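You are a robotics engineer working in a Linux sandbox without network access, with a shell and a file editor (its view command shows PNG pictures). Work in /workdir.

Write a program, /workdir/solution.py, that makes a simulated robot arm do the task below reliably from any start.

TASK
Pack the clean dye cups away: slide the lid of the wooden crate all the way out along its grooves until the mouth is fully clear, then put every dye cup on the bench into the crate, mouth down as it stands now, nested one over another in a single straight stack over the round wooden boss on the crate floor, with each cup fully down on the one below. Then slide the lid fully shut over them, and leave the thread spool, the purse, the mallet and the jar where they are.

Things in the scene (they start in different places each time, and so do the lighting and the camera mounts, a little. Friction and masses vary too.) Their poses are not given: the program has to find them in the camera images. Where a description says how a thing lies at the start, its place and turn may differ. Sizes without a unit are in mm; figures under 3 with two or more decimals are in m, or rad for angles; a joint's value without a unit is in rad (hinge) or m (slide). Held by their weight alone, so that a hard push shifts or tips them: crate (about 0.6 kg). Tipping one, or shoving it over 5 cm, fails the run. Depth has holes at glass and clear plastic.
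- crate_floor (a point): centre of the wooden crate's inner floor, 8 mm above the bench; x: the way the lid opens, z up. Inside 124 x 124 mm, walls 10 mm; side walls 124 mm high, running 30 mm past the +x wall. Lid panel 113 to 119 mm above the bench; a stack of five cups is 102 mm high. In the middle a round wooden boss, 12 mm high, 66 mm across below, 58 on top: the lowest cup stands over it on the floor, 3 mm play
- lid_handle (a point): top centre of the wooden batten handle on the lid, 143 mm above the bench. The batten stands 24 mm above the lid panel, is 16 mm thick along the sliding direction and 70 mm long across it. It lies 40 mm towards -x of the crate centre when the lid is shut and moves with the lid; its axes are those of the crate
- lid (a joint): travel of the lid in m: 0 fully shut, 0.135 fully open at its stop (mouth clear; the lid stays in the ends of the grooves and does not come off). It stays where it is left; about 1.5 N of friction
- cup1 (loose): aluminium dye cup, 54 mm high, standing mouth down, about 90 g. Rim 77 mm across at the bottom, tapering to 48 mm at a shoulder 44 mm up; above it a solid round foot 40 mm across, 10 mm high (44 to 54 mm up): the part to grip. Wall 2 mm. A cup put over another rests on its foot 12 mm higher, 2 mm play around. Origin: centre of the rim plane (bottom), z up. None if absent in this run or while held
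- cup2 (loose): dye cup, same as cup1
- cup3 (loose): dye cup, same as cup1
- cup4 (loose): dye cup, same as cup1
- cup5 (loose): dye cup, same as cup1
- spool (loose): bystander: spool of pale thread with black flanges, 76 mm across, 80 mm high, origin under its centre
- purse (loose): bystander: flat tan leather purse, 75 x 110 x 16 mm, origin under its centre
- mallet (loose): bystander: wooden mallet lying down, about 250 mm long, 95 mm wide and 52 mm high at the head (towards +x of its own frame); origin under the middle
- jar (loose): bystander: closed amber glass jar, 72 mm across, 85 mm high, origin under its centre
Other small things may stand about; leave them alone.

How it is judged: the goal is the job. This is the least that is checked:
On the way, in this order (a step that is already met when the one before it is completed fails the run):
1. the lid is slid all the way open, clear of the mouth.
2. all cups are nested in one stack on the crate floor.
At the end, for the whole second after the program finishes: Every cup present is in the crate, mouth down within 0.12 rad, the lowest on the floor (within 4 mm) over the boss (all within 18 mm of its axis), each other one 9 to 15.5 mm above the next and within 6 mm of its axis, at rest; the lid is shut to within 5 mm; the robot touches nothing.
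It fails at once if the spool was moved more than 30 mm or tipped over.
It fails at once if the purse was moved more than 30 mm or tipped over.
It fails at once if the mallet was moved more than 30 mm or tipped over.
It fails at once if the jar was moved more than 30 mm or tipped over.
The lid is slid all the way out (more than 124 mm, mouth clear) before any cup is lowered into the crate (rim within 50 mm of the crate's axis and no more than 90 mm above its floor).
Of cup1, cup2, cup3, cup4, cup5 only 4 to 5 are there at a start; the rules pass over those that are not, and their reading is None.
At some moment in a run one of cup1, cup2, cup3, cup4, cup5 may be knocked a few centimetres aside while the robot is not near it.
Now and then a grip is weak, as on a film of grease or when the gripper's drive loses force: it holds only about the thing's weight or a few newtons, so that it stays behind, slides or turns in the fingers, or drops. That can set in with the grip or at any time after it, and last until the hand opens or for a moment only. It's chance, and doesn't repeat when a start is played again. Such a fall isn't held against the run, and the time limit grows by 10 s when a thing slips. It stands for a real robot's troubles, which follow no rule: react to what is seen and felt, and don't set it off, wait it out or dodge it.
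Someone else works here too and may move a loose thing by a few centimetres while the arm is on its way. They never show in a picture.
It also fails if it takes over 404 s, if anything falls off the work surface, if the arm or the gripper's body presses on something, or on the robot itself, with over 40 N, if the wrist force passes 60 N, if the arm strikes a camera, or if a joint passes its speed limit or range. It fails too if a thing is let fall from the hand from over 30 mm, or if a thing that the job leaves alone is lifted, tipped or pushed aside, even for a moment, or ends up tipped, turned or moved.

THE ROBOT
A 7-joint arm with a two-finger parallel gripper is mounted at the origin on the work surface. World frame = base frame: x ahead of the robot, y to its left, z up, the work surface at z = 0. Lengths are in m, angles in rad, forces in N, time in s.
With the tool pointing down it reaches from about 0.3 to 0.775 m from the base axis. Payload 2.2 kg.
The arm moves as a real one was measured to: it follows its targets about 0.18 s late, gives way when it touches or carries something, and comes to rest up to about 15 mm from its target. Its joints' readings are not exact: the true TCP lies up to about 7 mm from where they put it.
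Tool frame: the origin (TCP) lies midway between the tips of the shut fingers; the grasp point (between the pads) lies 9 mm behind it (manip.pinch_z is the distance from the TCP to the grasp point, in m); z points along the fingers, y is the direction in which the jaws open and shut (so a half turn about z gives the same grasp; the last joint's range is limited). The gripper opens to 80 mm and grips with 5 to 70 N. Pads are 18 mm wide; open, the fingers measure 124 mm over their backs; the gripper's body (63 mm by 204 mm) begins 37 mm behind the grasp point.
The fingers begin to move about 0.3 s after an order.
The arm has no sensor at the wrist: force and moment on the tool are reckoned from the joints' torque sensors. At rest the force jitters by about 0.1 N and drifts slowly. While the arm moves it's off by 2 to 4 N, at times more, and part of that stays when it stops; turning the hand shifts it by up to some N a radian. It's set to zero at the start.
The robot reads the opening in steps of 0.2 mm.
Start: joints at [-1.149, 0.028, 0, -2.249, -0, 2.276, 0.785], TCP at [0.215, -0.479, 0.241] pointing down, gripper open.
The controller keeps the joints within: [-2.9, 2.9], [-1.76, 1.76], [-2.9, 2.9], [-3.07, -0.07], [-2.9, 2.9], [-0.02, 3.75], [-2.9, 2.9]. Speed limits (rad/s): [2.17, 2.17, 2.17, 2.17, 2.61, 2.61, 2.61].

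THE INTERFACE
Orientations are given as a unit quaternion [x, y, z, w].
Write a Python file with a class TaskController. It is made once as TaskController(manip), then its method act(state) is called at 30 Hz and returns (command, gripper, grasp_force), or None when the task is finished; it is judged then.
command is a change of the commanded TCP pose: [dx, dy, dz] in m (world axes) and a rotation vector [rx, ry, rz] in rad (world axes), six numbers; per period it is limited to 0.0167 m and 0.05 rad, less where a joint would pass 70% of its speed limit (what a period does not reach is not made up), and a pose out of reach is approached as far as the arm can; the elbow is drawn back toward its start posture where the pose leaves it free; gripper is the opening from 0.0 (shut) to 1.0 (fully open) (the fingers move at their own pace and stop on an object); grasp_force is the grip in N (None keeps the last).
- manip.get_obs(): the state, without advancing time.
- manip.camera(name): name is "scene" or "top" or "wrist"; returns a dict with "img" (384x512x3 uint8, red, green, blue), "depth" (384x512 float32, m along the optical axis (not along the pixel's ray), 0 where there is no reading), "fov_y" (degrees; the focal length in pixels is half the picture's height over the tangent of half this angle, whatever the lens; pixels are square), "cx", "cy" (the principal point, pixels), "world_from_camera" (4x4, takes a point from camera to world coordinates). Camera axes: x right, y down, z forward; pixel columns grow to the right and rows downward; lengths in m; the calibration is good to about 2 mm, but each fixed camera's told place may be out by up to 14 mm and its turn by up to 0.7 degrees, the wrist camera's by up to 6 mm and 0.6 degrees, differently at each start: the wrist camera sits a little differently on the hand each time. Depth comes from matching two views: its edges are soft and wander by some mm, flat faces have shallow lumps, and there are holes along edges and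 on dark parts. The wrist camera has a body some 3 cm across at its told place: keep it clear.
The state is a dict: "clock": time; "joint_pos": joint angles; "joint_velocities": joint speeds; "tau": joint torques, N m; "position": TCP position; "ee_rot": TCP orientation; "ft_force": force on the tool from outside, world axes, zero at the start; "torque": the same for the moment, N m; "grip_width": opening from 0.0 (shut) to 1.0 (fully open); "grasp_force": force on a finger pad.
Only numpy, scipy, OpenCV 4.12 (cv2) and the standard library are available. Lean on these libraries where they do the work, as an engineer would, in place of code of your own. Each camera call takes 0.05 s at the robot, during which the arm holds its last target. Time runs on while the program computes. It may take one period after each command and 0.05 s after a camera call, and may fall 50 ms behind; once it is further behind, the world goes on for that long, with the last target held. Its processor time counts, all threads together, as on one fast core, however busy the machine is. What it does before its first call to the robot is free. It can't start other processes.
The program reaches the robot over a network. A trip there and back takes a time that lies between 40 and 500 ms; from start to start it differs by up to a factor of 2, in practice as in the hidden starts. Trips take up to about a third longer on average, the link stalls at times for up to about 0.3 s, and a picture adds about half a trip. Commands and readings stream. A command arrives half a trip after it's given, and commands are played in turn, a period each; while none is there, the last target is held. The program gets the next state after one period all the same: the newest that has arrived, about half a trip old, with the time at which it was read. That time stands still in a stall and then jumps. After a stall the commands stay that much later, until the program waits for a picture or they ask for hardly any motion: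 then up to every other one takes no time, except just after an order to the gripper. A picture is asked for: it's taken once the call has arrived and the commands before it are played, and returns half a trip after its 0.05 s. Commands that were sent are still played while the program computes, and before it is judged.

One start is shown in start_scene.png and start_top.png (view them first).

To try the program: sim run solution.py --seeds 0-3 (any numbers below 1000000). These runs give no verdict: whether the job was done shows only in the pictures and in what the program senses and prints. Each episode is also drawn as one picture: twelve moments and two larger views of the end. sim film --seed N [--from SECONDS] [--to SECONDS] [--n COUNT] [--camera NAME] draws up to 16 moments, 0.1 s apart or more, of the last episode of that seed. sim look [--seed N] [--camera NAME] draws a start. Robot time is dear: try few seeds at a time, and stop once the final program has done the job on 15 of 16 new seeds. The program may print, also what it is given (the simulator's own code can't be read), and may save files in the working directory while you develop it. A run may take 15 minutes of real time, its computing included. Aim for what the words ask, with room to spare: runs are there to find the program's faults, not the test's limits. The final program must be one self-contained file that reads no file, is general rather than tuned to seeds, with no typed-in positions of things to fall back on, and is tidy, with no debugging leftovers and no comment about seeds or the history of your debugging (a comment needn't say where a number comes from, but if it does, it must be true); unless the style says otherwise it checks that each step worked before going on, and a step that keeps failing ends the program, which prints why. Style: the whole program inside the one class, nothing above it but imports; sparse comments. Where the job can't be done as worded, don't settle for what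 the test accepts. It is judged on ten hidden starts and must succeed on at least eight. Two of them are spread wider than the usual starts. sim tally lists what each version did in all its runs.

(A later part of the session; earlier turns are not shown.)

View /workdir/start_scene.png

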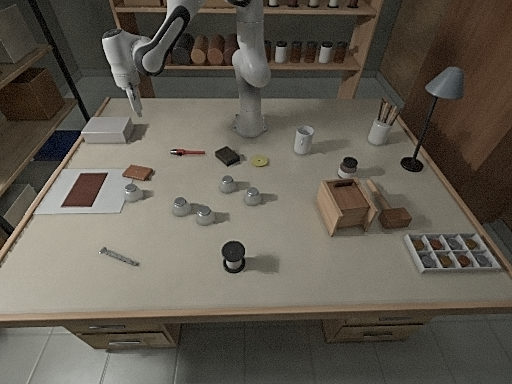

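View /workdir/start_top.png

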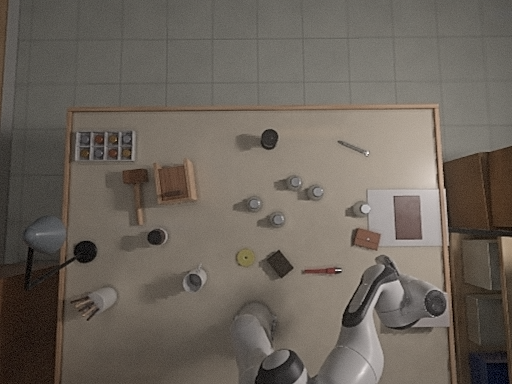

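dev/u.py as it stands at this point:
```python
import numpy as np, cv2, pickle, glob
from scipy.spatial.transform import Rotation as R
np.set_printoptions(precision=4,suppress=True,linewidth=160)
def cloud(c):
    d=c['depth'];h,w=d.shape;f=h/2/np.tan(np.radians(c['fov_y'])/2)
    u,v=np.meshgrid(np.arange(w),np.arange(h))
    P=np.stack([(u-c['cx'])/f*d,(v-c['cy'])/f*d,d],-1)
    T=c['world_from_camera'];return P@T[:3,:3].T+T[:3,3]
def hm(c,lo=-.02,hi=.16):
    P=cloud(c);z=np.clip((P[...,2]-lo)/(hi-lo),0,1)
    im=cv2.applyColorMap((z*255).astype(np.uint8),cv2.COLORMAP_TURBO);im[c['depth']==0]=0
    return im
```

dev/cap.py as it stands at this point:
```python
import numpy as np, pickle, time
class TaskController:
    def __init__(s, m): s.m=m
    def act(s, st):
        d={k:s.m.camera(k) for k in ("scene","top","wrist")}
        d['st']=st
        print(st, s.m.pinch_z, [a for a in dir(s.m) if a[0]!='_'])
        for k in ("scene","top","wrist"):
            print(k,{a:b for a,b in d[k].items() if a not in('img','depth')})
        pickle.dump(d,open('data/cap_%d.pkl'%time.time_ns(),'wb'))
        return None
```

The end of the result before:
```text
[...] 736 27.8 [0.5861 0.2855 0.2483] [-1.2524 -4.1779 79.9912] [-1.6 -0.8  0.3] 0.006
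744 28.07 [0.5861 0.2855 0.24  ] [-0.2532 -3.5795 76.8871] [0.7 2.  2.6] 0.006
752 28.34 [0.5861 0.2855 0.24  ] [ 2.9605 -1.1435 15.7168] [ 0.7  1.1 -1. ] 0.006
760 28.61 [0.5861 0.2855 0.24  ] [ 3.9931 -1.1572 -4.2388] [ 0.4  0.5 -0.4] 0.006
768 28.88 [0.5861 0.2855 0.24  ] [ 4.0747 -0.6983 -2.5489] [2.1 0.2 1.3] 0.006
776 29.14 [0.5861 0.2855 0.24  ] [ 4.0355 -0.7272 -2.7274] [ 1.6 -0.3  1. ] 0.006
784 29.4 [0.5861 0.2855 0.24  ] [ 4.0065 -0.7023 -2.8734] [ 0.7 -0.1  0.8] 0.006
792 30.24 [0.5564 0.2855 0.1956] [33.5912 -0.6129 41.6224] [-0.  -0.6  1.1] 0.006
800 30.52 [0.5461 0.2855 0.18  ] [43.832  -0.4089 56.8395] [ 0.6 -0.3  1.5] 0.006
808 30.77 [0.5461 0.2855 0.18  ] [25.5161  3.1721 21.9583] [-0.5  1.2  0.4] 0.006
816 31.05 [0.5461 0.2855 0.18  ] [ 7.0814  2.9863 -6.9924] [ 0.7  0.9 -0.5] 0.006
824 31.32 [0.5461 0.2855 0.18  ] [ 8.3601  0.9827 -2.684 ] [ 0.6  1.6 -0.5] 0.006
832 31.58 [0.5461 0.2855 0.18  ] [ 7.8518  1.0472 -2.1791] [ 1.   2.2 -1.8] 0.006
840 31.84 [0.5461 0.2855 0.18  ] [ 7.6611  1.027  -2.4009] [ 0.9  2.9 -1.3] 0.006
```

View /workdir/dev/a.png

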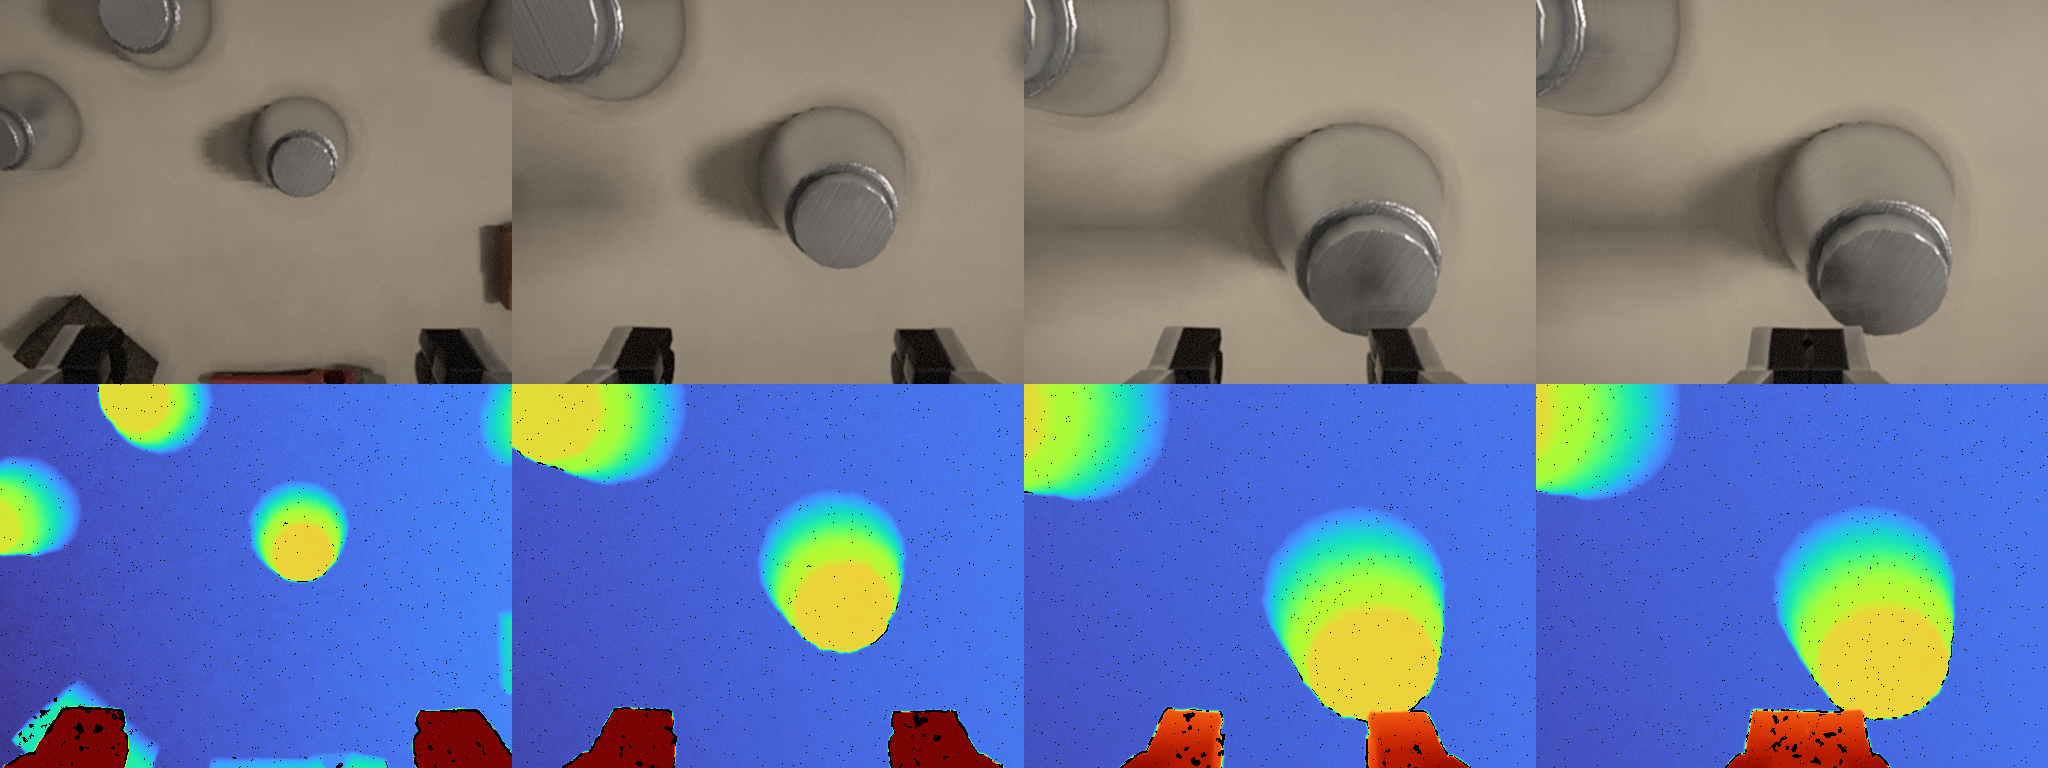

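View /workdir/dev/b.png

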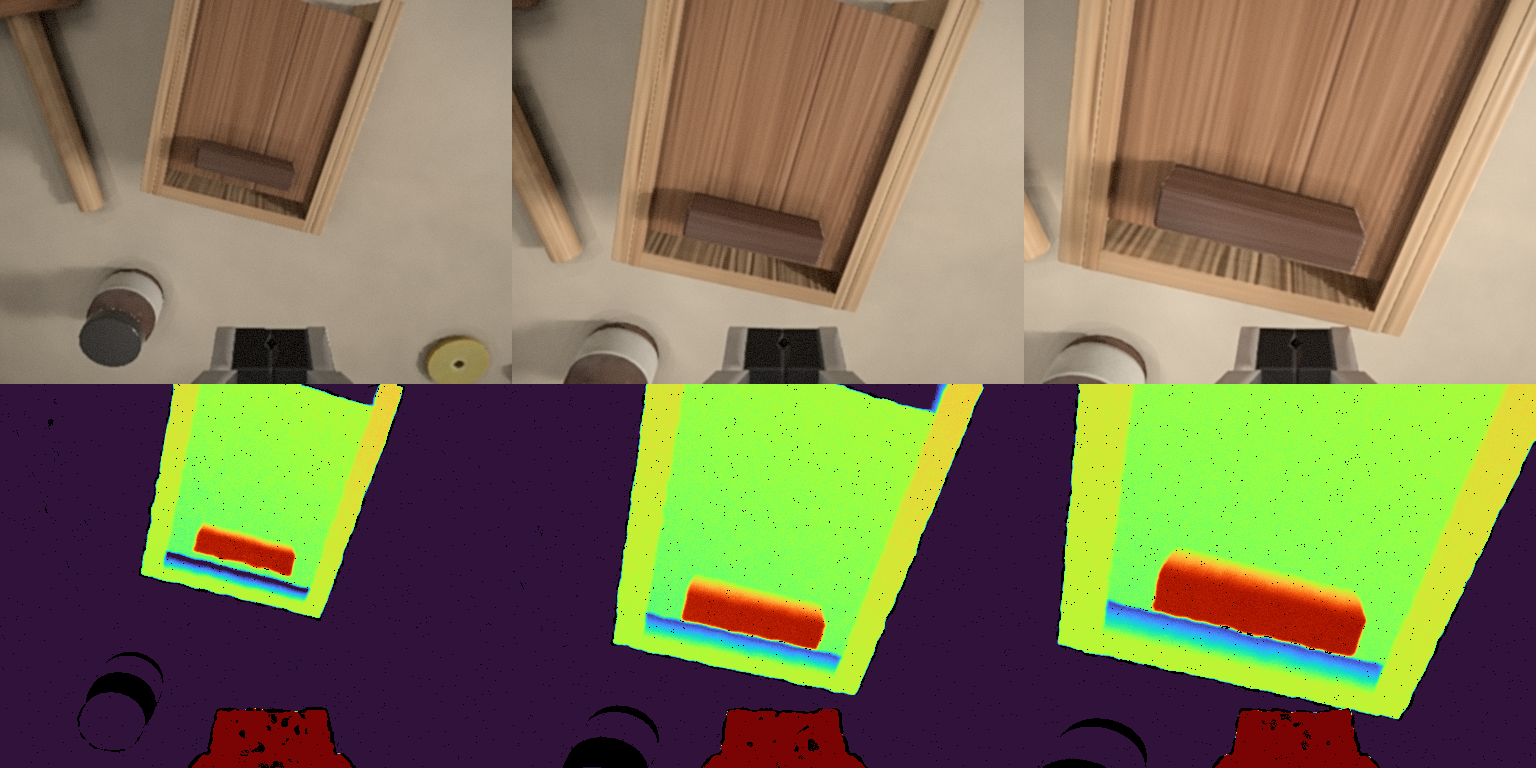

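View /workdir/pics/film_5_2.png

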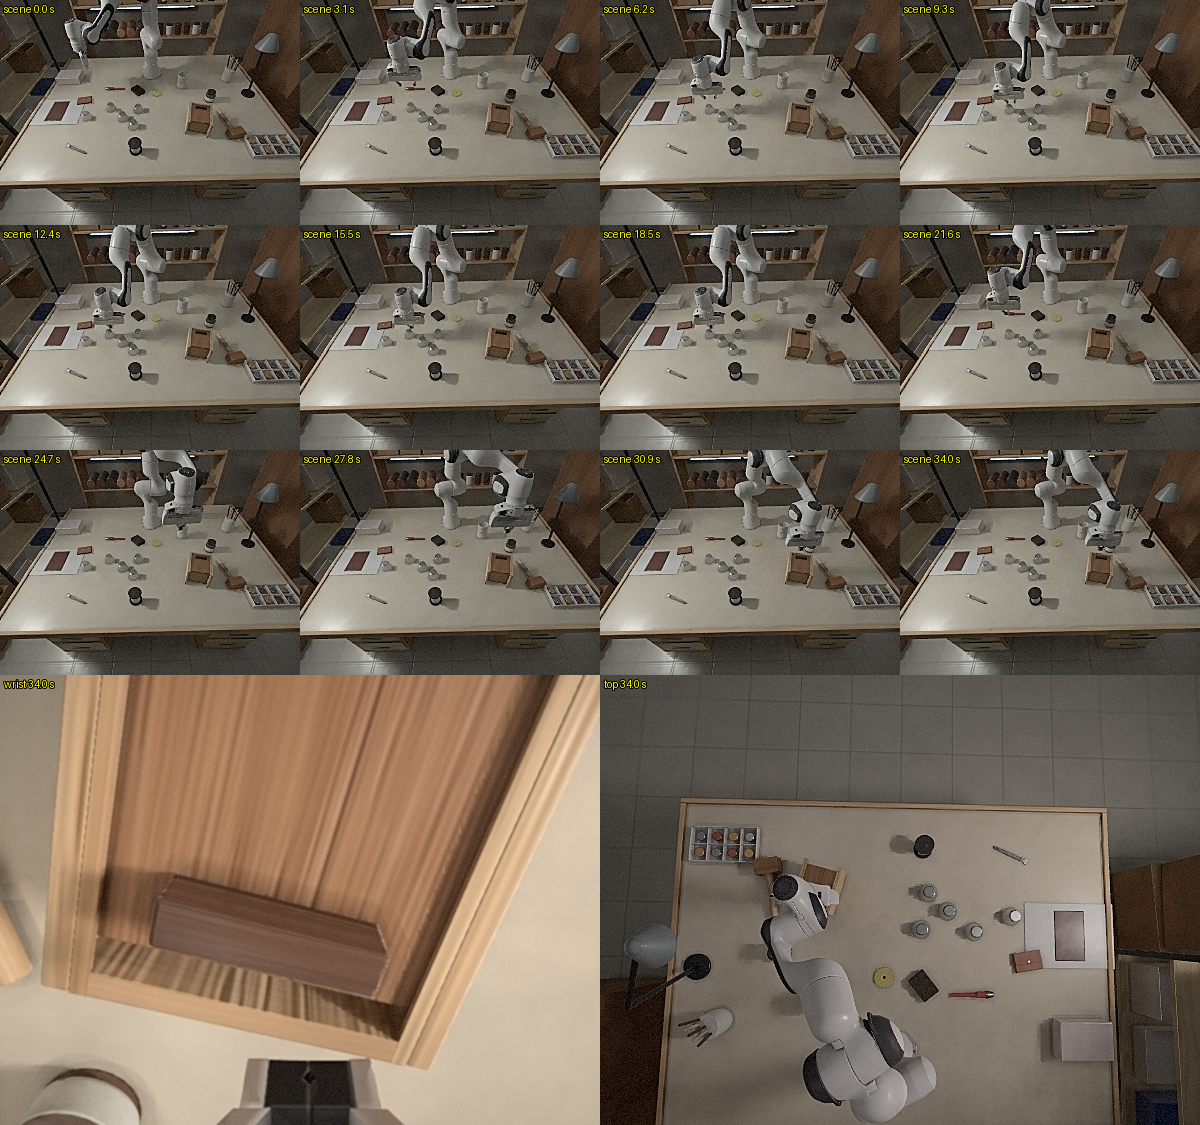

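```bash
cd /workdir/dev; cat > v4.py <<'E'
from u import *
log,pics=pickle.load(open('../data/ex1.pkl','rb'))
def plane(Q):
    A=np.c_[Q[:,:2],np.ones(len(Q))];w=abs(Q[:,2]-np.median(Q[:,2]))<.02
    for t in(.01,.004,.002,.002):
        k=np.linalg.lstsq(A[w],Q[w,2],rcond=None)[0];w=abs(A@k-Q[:,2])<t
    return k,np.std((A@k-Q[:,2])[w])
def tool(c):
    st=c['st'];T=np.eye(4);T[:3,:3]=R.from_quat(st['ee_rot']).as_matrix();T[:3,3]=st['position'];return T
def scat(X,c0,s=4000,size=800,col=None):
    im=np.zeros((size,size,3),np.uint8)
    for k in range(-20,21):
        g=(60,60,60) if k%5 else (0,90,0)
        cv2.line(im,(int(size/2+k*.01*s),0),(int(size/2+k*.01*s),size),g);cv2.line(im,(0,int(size/2+k*.01*s)),(size,int(size/2+k*.01*s)),g)
    u=((X-c0)*s*[1,-1]+size/2).astype(int);m=(u>=0).all(1)&(u<size).all(1)
    im[u[m,1],u[m,0]]=255 if col is None else col[m]
    return im
if __name__=='__main__':
  for c in pics[1:]:
    P=cloud(c)[c['depth']>0];Q=P[abs(P[:,2])<.02];k,s=plane(Q)
    print(c['n'],k,s,np.r_[c['st']['position'][:2],1]@k)
    if c['n']=='cup':
        H=P[:,2]-P[:,:2]@k[:2]-k[2];m=(abs(H-.054)<.003)&(np.linalg.norm(P[:,:2]-[.46,-.305],axis=1)<.04)
        print('   ',P[m].mean(0),np.median(H[m]))
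    print((np.linalg.inv(tool(c))@c['world_from_camera'])[:3,3])
  ims=[]
  for c in (pics[2],pics[6]):
    T=np.linalg.inv(tool(c));P=cloud(c)[c['depth']>0]@T[:3,:3].T+T[:3,3];P=P[P[:,2]<.01]
    ims.append(np.hstack([scat(P[:,[1,0]],[0,0],6000,700),scat(P[:,[1,2]]*[1,-1],[0,0],6000,700),scat(P[:,[0,2]]*[1,-1],[0,0],6000,700)]))
  cv2.imwrite('a.png',np.vstack(ims))
  ims=[]
  for c in pics[5:7]:
    P=cloud(c)[c['depth']>0];k,s=plane(P[abs(P[:,2])<.02]);P[:,2]-=P[:,:2]@k[:2]+k[2]
    P=P[(P[:,2]<.16)&(P[:,2]>.1)]
    (cx,cy),(w,h),a=cv2.minAreaRect(P[:,:2].astype('f4'));a=np.radians((a+45)%90-45);print(cx,cy,w,h,a)
    L=R.from_euler('z',-a).apply(P-[cx,cy,0])
    col=cv2.applyColorMap(((L[:,2]-.1)/.05*255).clip(0,255).astype('u1')[:,None],cv2.COLORMAP_TURBO)[:,0]
    ims.append(np.hstack([scat(L[:,:2],[0,0],3600,700,col),scat(L[abs(L[:,1])<.03][:,[0,2]],[0,.1],3600,700),scat(L[abs(L[:,0])<.07][:,[1,2]],[0,.1],3600,700)]))
  cv2.imwrite('b.png',np.vstack(ims))
E
python3 v4.py
```

View /workdir/dev/a.png

View /workdir/dev/b.png

```text
cup [ 0.0041 -0.0259 -0.006 ] 0.000696747373824886 0.003384578422233505
    [ 0.4366 -0.3148  0.0582] 0.05434372409088643
[ 0.0793 -0.0009 -0.0928]
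cup [ 0.0061 -0.0236 -0.0065] 0.0006190575396733278 0.0032164771071164014
    [ 0.4517 -0.3214  0.0582] 0.05439860601005061
[ 0.0793 -0.0009 -0.0929]
cup [ 0.0069 -0.0224 -0.0066] 0.0006027328484754743 0.0031558851660240953
    [ 0.4524 -0.32    0.0581] 0.05441081439036323
[ 0.0793 -0.0009 -0.0928]
cup [ 0.007  -0.0225 -0.0066] 0.0006030471478560504 0.003181106790234735
    [ 0.4522 -0.3201  0.0581] 0.05439331464786105
[ 0.0793 -0.0009 -0.0928]
crate [ 0.023  -0.0152 -0.005 ] 0.0007835407826711284 0.004162774894055921
[ 0.0793 -0.0008 -0.0928]
crate [ 0.0223 -0.0143 -0.005 ] 0.0006973442571871929 0.00412738516514514
[ 0.0794 -0.0009 -0.0928]
crate [ 0.0218 -0.0119 -0.0047] 0.0006373949108326733 0.003911858626143067
[ 0.0794 -0.0009 -0.0928]
0.5267637968063354 0.2867993712425232 0.18115843832492828 0.32239019870758057 -0.06754708630822476
0.5743007659912109 0.2909810543060303 0.16004285216331482 0.2594946622848511 -0.2607793971016491
```

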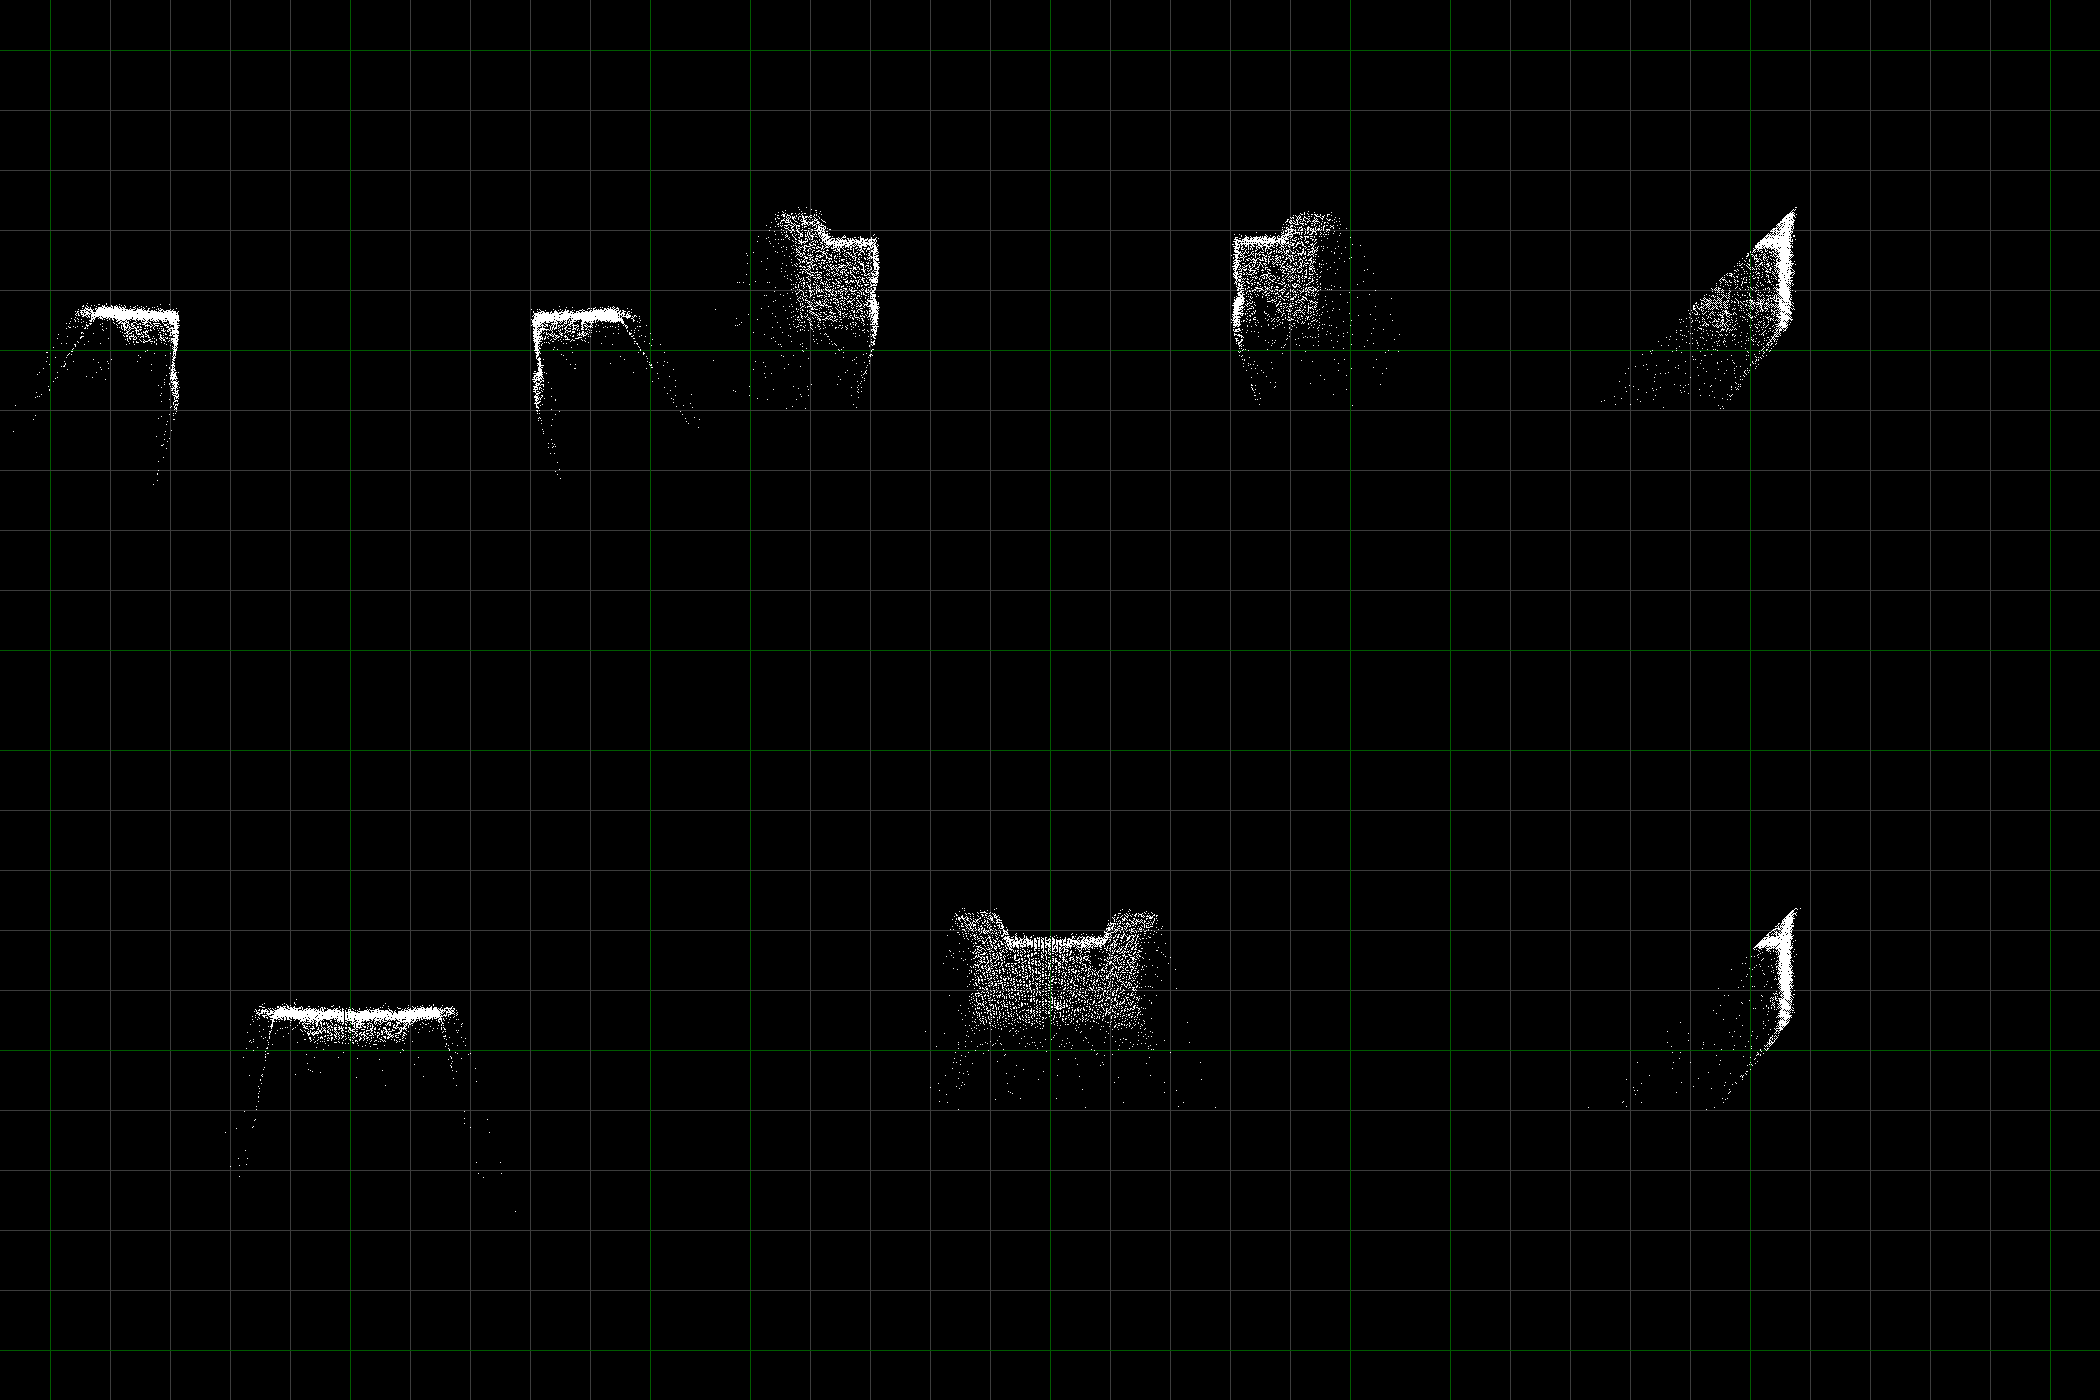

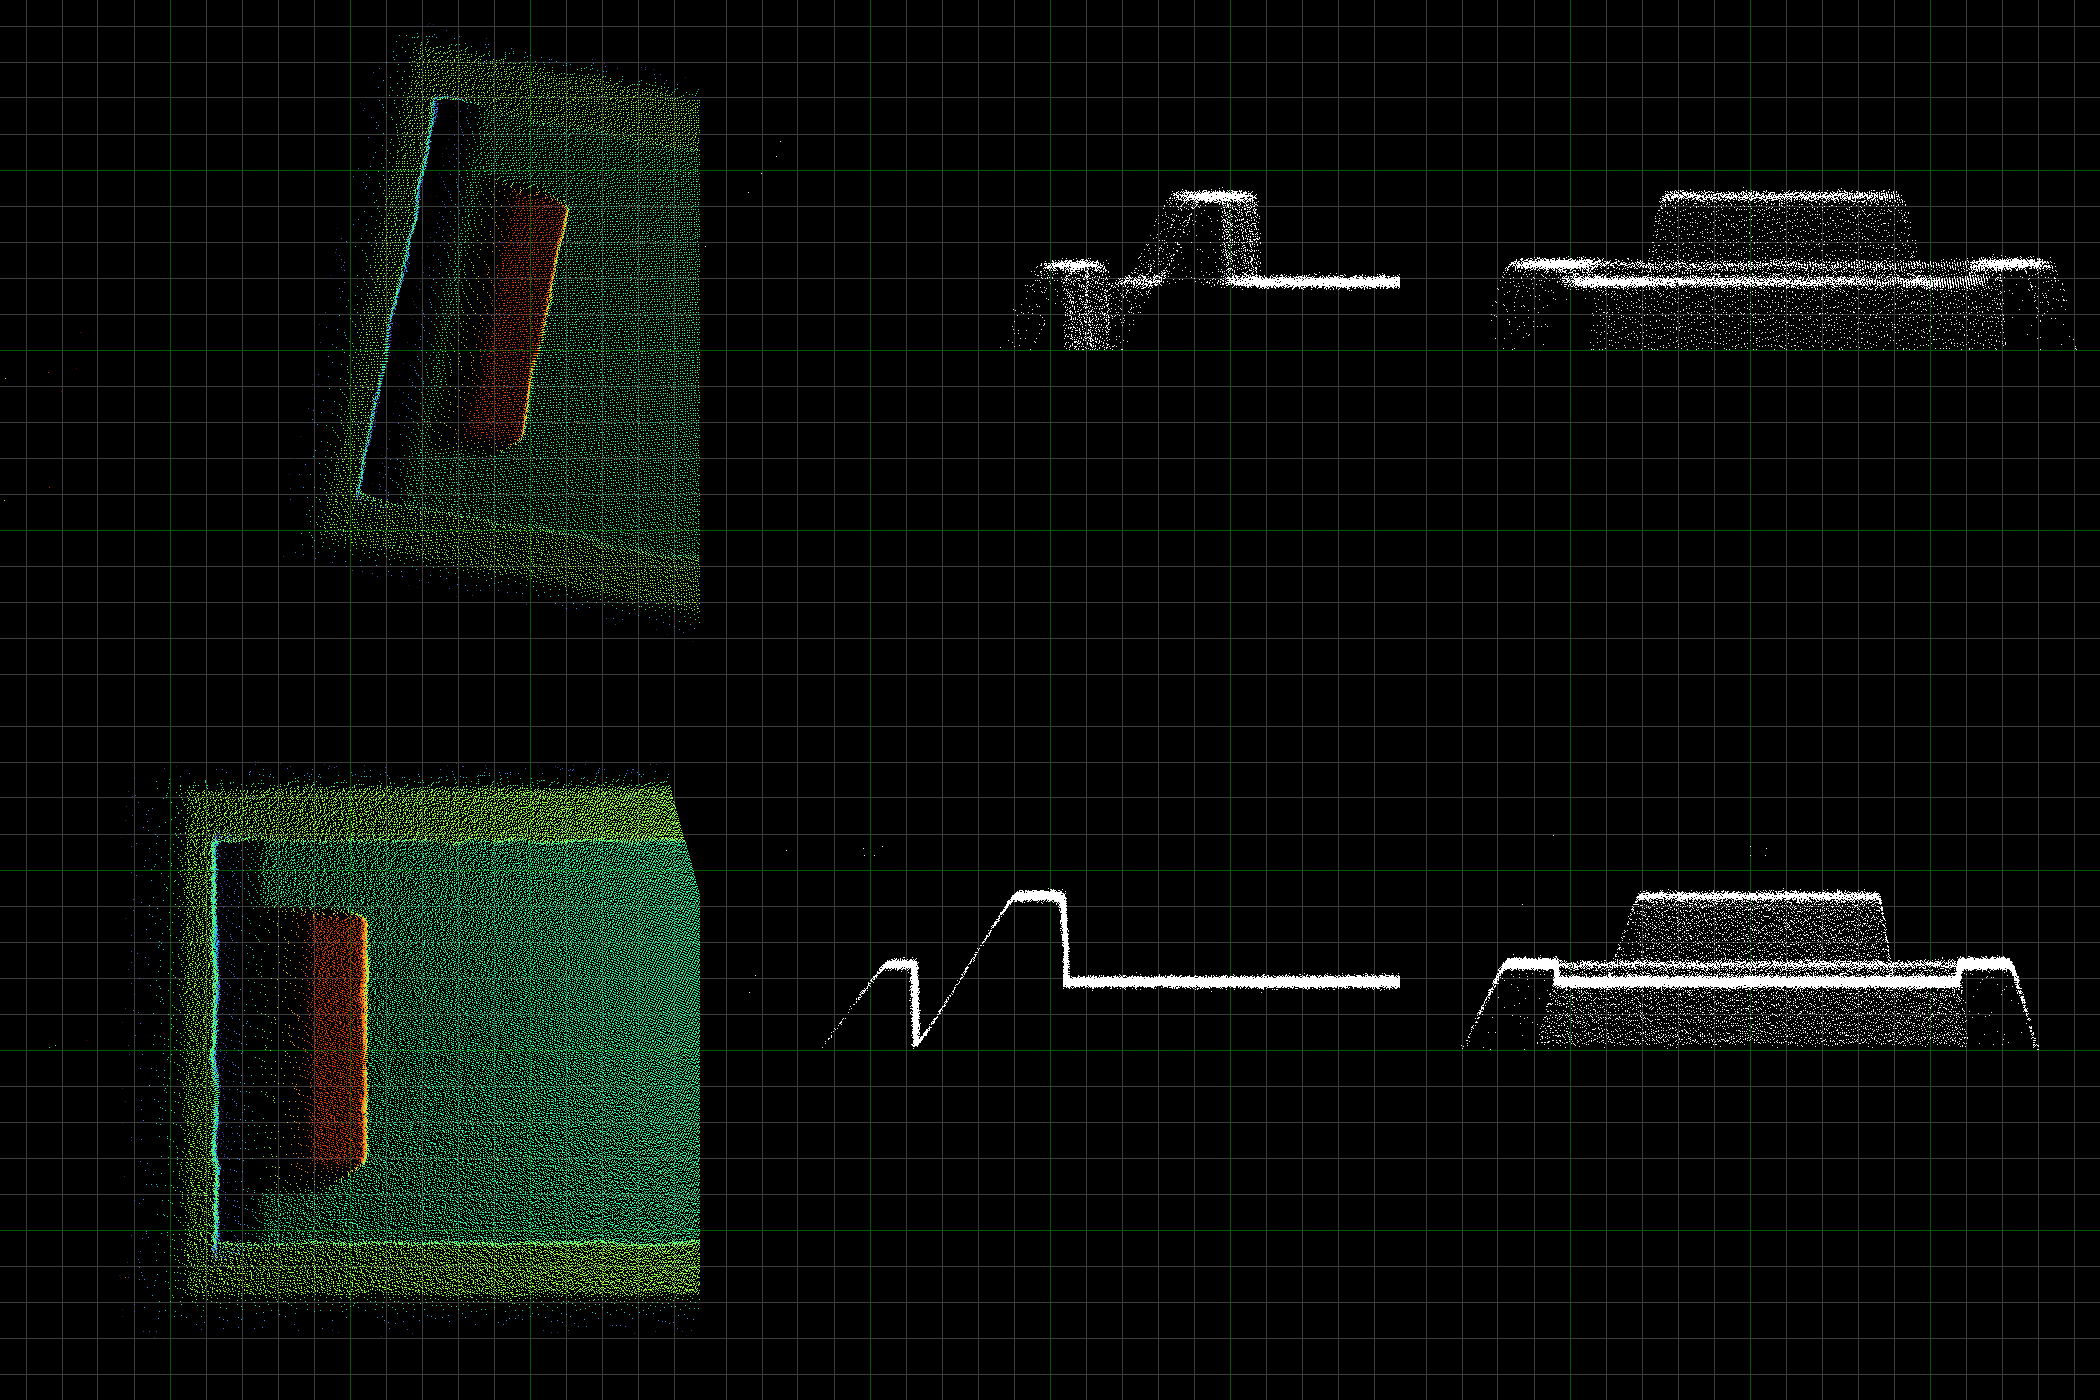

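```bash
cd /workdir; cat > dev/cap.py <<'E'
import numpy as np, pickle, time
class TaskController:
    def __init__(s, m): s.m=m
    def act(s, st):
        d={k:s.m.camera(k) for k in ("top","wrist")}
        d['st']=st
        n='data/cap_%d.pkl'%time.time_ns();print(n,s.m.get_obs()['clock'])
        pickle.dump(d,open(n,'wb'))
        return None
E
sim run dev/cap.py --seeds 4-15 | grep -E "cap_|ran"
cd dev; cat > v5.py <<'E'
from u import *
from v4 import tool
ims=[]
for f in sorted(glob.glob('../data/cap*')):
    d=pickle.load(open(f,'rb'));c=d['wrist'];c['st']=d['st']
    ims.append(cv2.resize(d['top']['img'][100:320,60:440,::-1],None,fx=1.3,fy=1.3))
    T=np.linalg.inv(tool(c));G=cloud(c)@T[:3,:3].T+T[:3,3];near=(c['depth']>0)&(c['depth']<.15);P=G[near]
    C=(T@c['world_from_camera'])[:3,3]
    out=[]
    for s in(-1,1):
        Q=P[P[:,1]*s>0]
        x=np.median(Q[(Q[:,2]>-.015)&(Q[:,2]<-.005)&(abs(Q[:,1])>.044)][:,0])
        inn=Q[(Q[:,0]<x-.003)&(Q[:,0]>x-.012)&(abs(Q[:,1])<.046)&(Q[:,2]>-.014)&(Q[:,2]<-.002)];y=np.median(inn[:,1])
        led=Q[(Q[:,0]<x-.0015)&(abs(Q[:,1]-y-s*.005)<.003)&(Q[:,2]<-.011)]
        zs=[]
        for u in range(512):
            v=np.flatnonzero(near[:,u])
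            if len(v)>20 and abs(G[v[8],u,1]-y-s*.007)<.004:
                r=G[v[0],u]-C;zs.append(C[2]+r[2]*(x-C[0])/r[0])
        out+=[x,y,np.median(led[:,2]),np.median(zs),np.median(zs)-np.median(led[:,2]),len(led)/1000]
    print((np.array(out)*1000).round(1))
cv2.imwrite('a.png',np.vstack([np.hstack(ims[i:i+4]) for i in range(0,16,4)]))
E
python3 v5.py
```

View /workdir/dev/a.png

```text
seed 4: ran (2.82 s)
    data/cap_1799226216234575167.pkl 1.2833
seed 5: ran (2.43 s)
    data/cap_1799226215681262031.pkl 0.9583
seed 6: ran (2.31 s)
    data/cap_1799226215567487440.pkl 0.8583
seed 7: ran (2.48 s)
    data/cap_1799226215667063471.pkl 1.0
seed 8: ran (2.38 s)
    data/cap_1799226222875023807.pkl 0.925
seed 9: ran (2.43 s)
    data/cap_1799226222618657723.pkl 0.9583
seed 10: ran (2.26 s)
    data/cap_1799226222513628308.pkl 0.8167
seed 11: ran (2.66 s)
    data/cap_1799226223808751665.pkl 1.15
seed 12: ran (2.73 s)
    data/cap_1799226230052111760.pkl 1.2083
seed 13: ran (2.48 s)
    data/cap_1799226230157627406.pkl 1.0
seed 14: ran (2.31 s)
    data/cap_1799226230025548021.pkl 0.8583
seed 15: ran (2.6 s)
    data/cap_1799226231459581587.pkl 1.1
[  6.1 -39.4 -17.7  -3.3  14.4 312.    5.6  41.7 -18.2  -3.8  14.4 194. ]
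[ 10.8 -39.6 -21.   -6.4  14.6 482.   10.7  41.4 -20.5  -6.3  14.2 528. ]
[  7.7 -44.  -19.7  -5.2  14.5 187.    8.3  37.  -19.4  -5.2  14.2 291. ]
[  7.2 -37.8 -20.6  -6.1  14.6 103.    7.2  43.4 -19.8  -5.3  14.5 193. ]
[ 10.  -38.3 -22.3  -8.   14.3 228.   10.3  43.2 -22.2  -7.7  14.5 297. ]
[ 10.  -41.7 -19.7  -5.   14.7 468.   10.6  39.3 -19.7  -5.4  14.4 538. ]
[  14.5  -38.3  -15.7   -1.6   14.1 1164.    14.    42.4  -15.7   -1.3   14.4 1238. ]
[  10.4  -40.4  -13.9    1.2   15.1 1059.    10.3   41.7  -13.6    1.6   15.2 1124. ]
[  6.1 -43.7 -15.9  -1.3  14.7 494.    6.6  37.5 -15.5  -1.1  14.4 561. ]
[ 10.1 -37.8 -20.   -5.8  14.2 489.   10.3  43.2 -20.2  -5.7  14.4 476. ]
[  9.1 -42.3 -19.5  -5.   14.5 417.    8.8  38.8 -20.1  -5.8  14.3 341. ]
[  5.4 -38.4 -16.5  -2.4  14.1 336.    5.4  42.4 -17.2  -2.9  14.3 312. ]
[  7.7 -38.4 -19.7  -5.6  14.1 266.    7.5  42.7 -19.5  -4.9  14.6 285. ]
[ 12.7 -40.3 -22.2  -8.   14.2 541.   12.5  40.7 -21.9  -7.4  14.5 558. ]
[ 10.1 -37.1 -20.8  -6.6  14.1 397.   10.   43.9 -21.4  -6.5  14.9 334. ]
[ 10.9 -45.3 -21.8  -6.6  15.2 390.   11.5  35.9 -21.5  -7.3  14.2 420. ]
```

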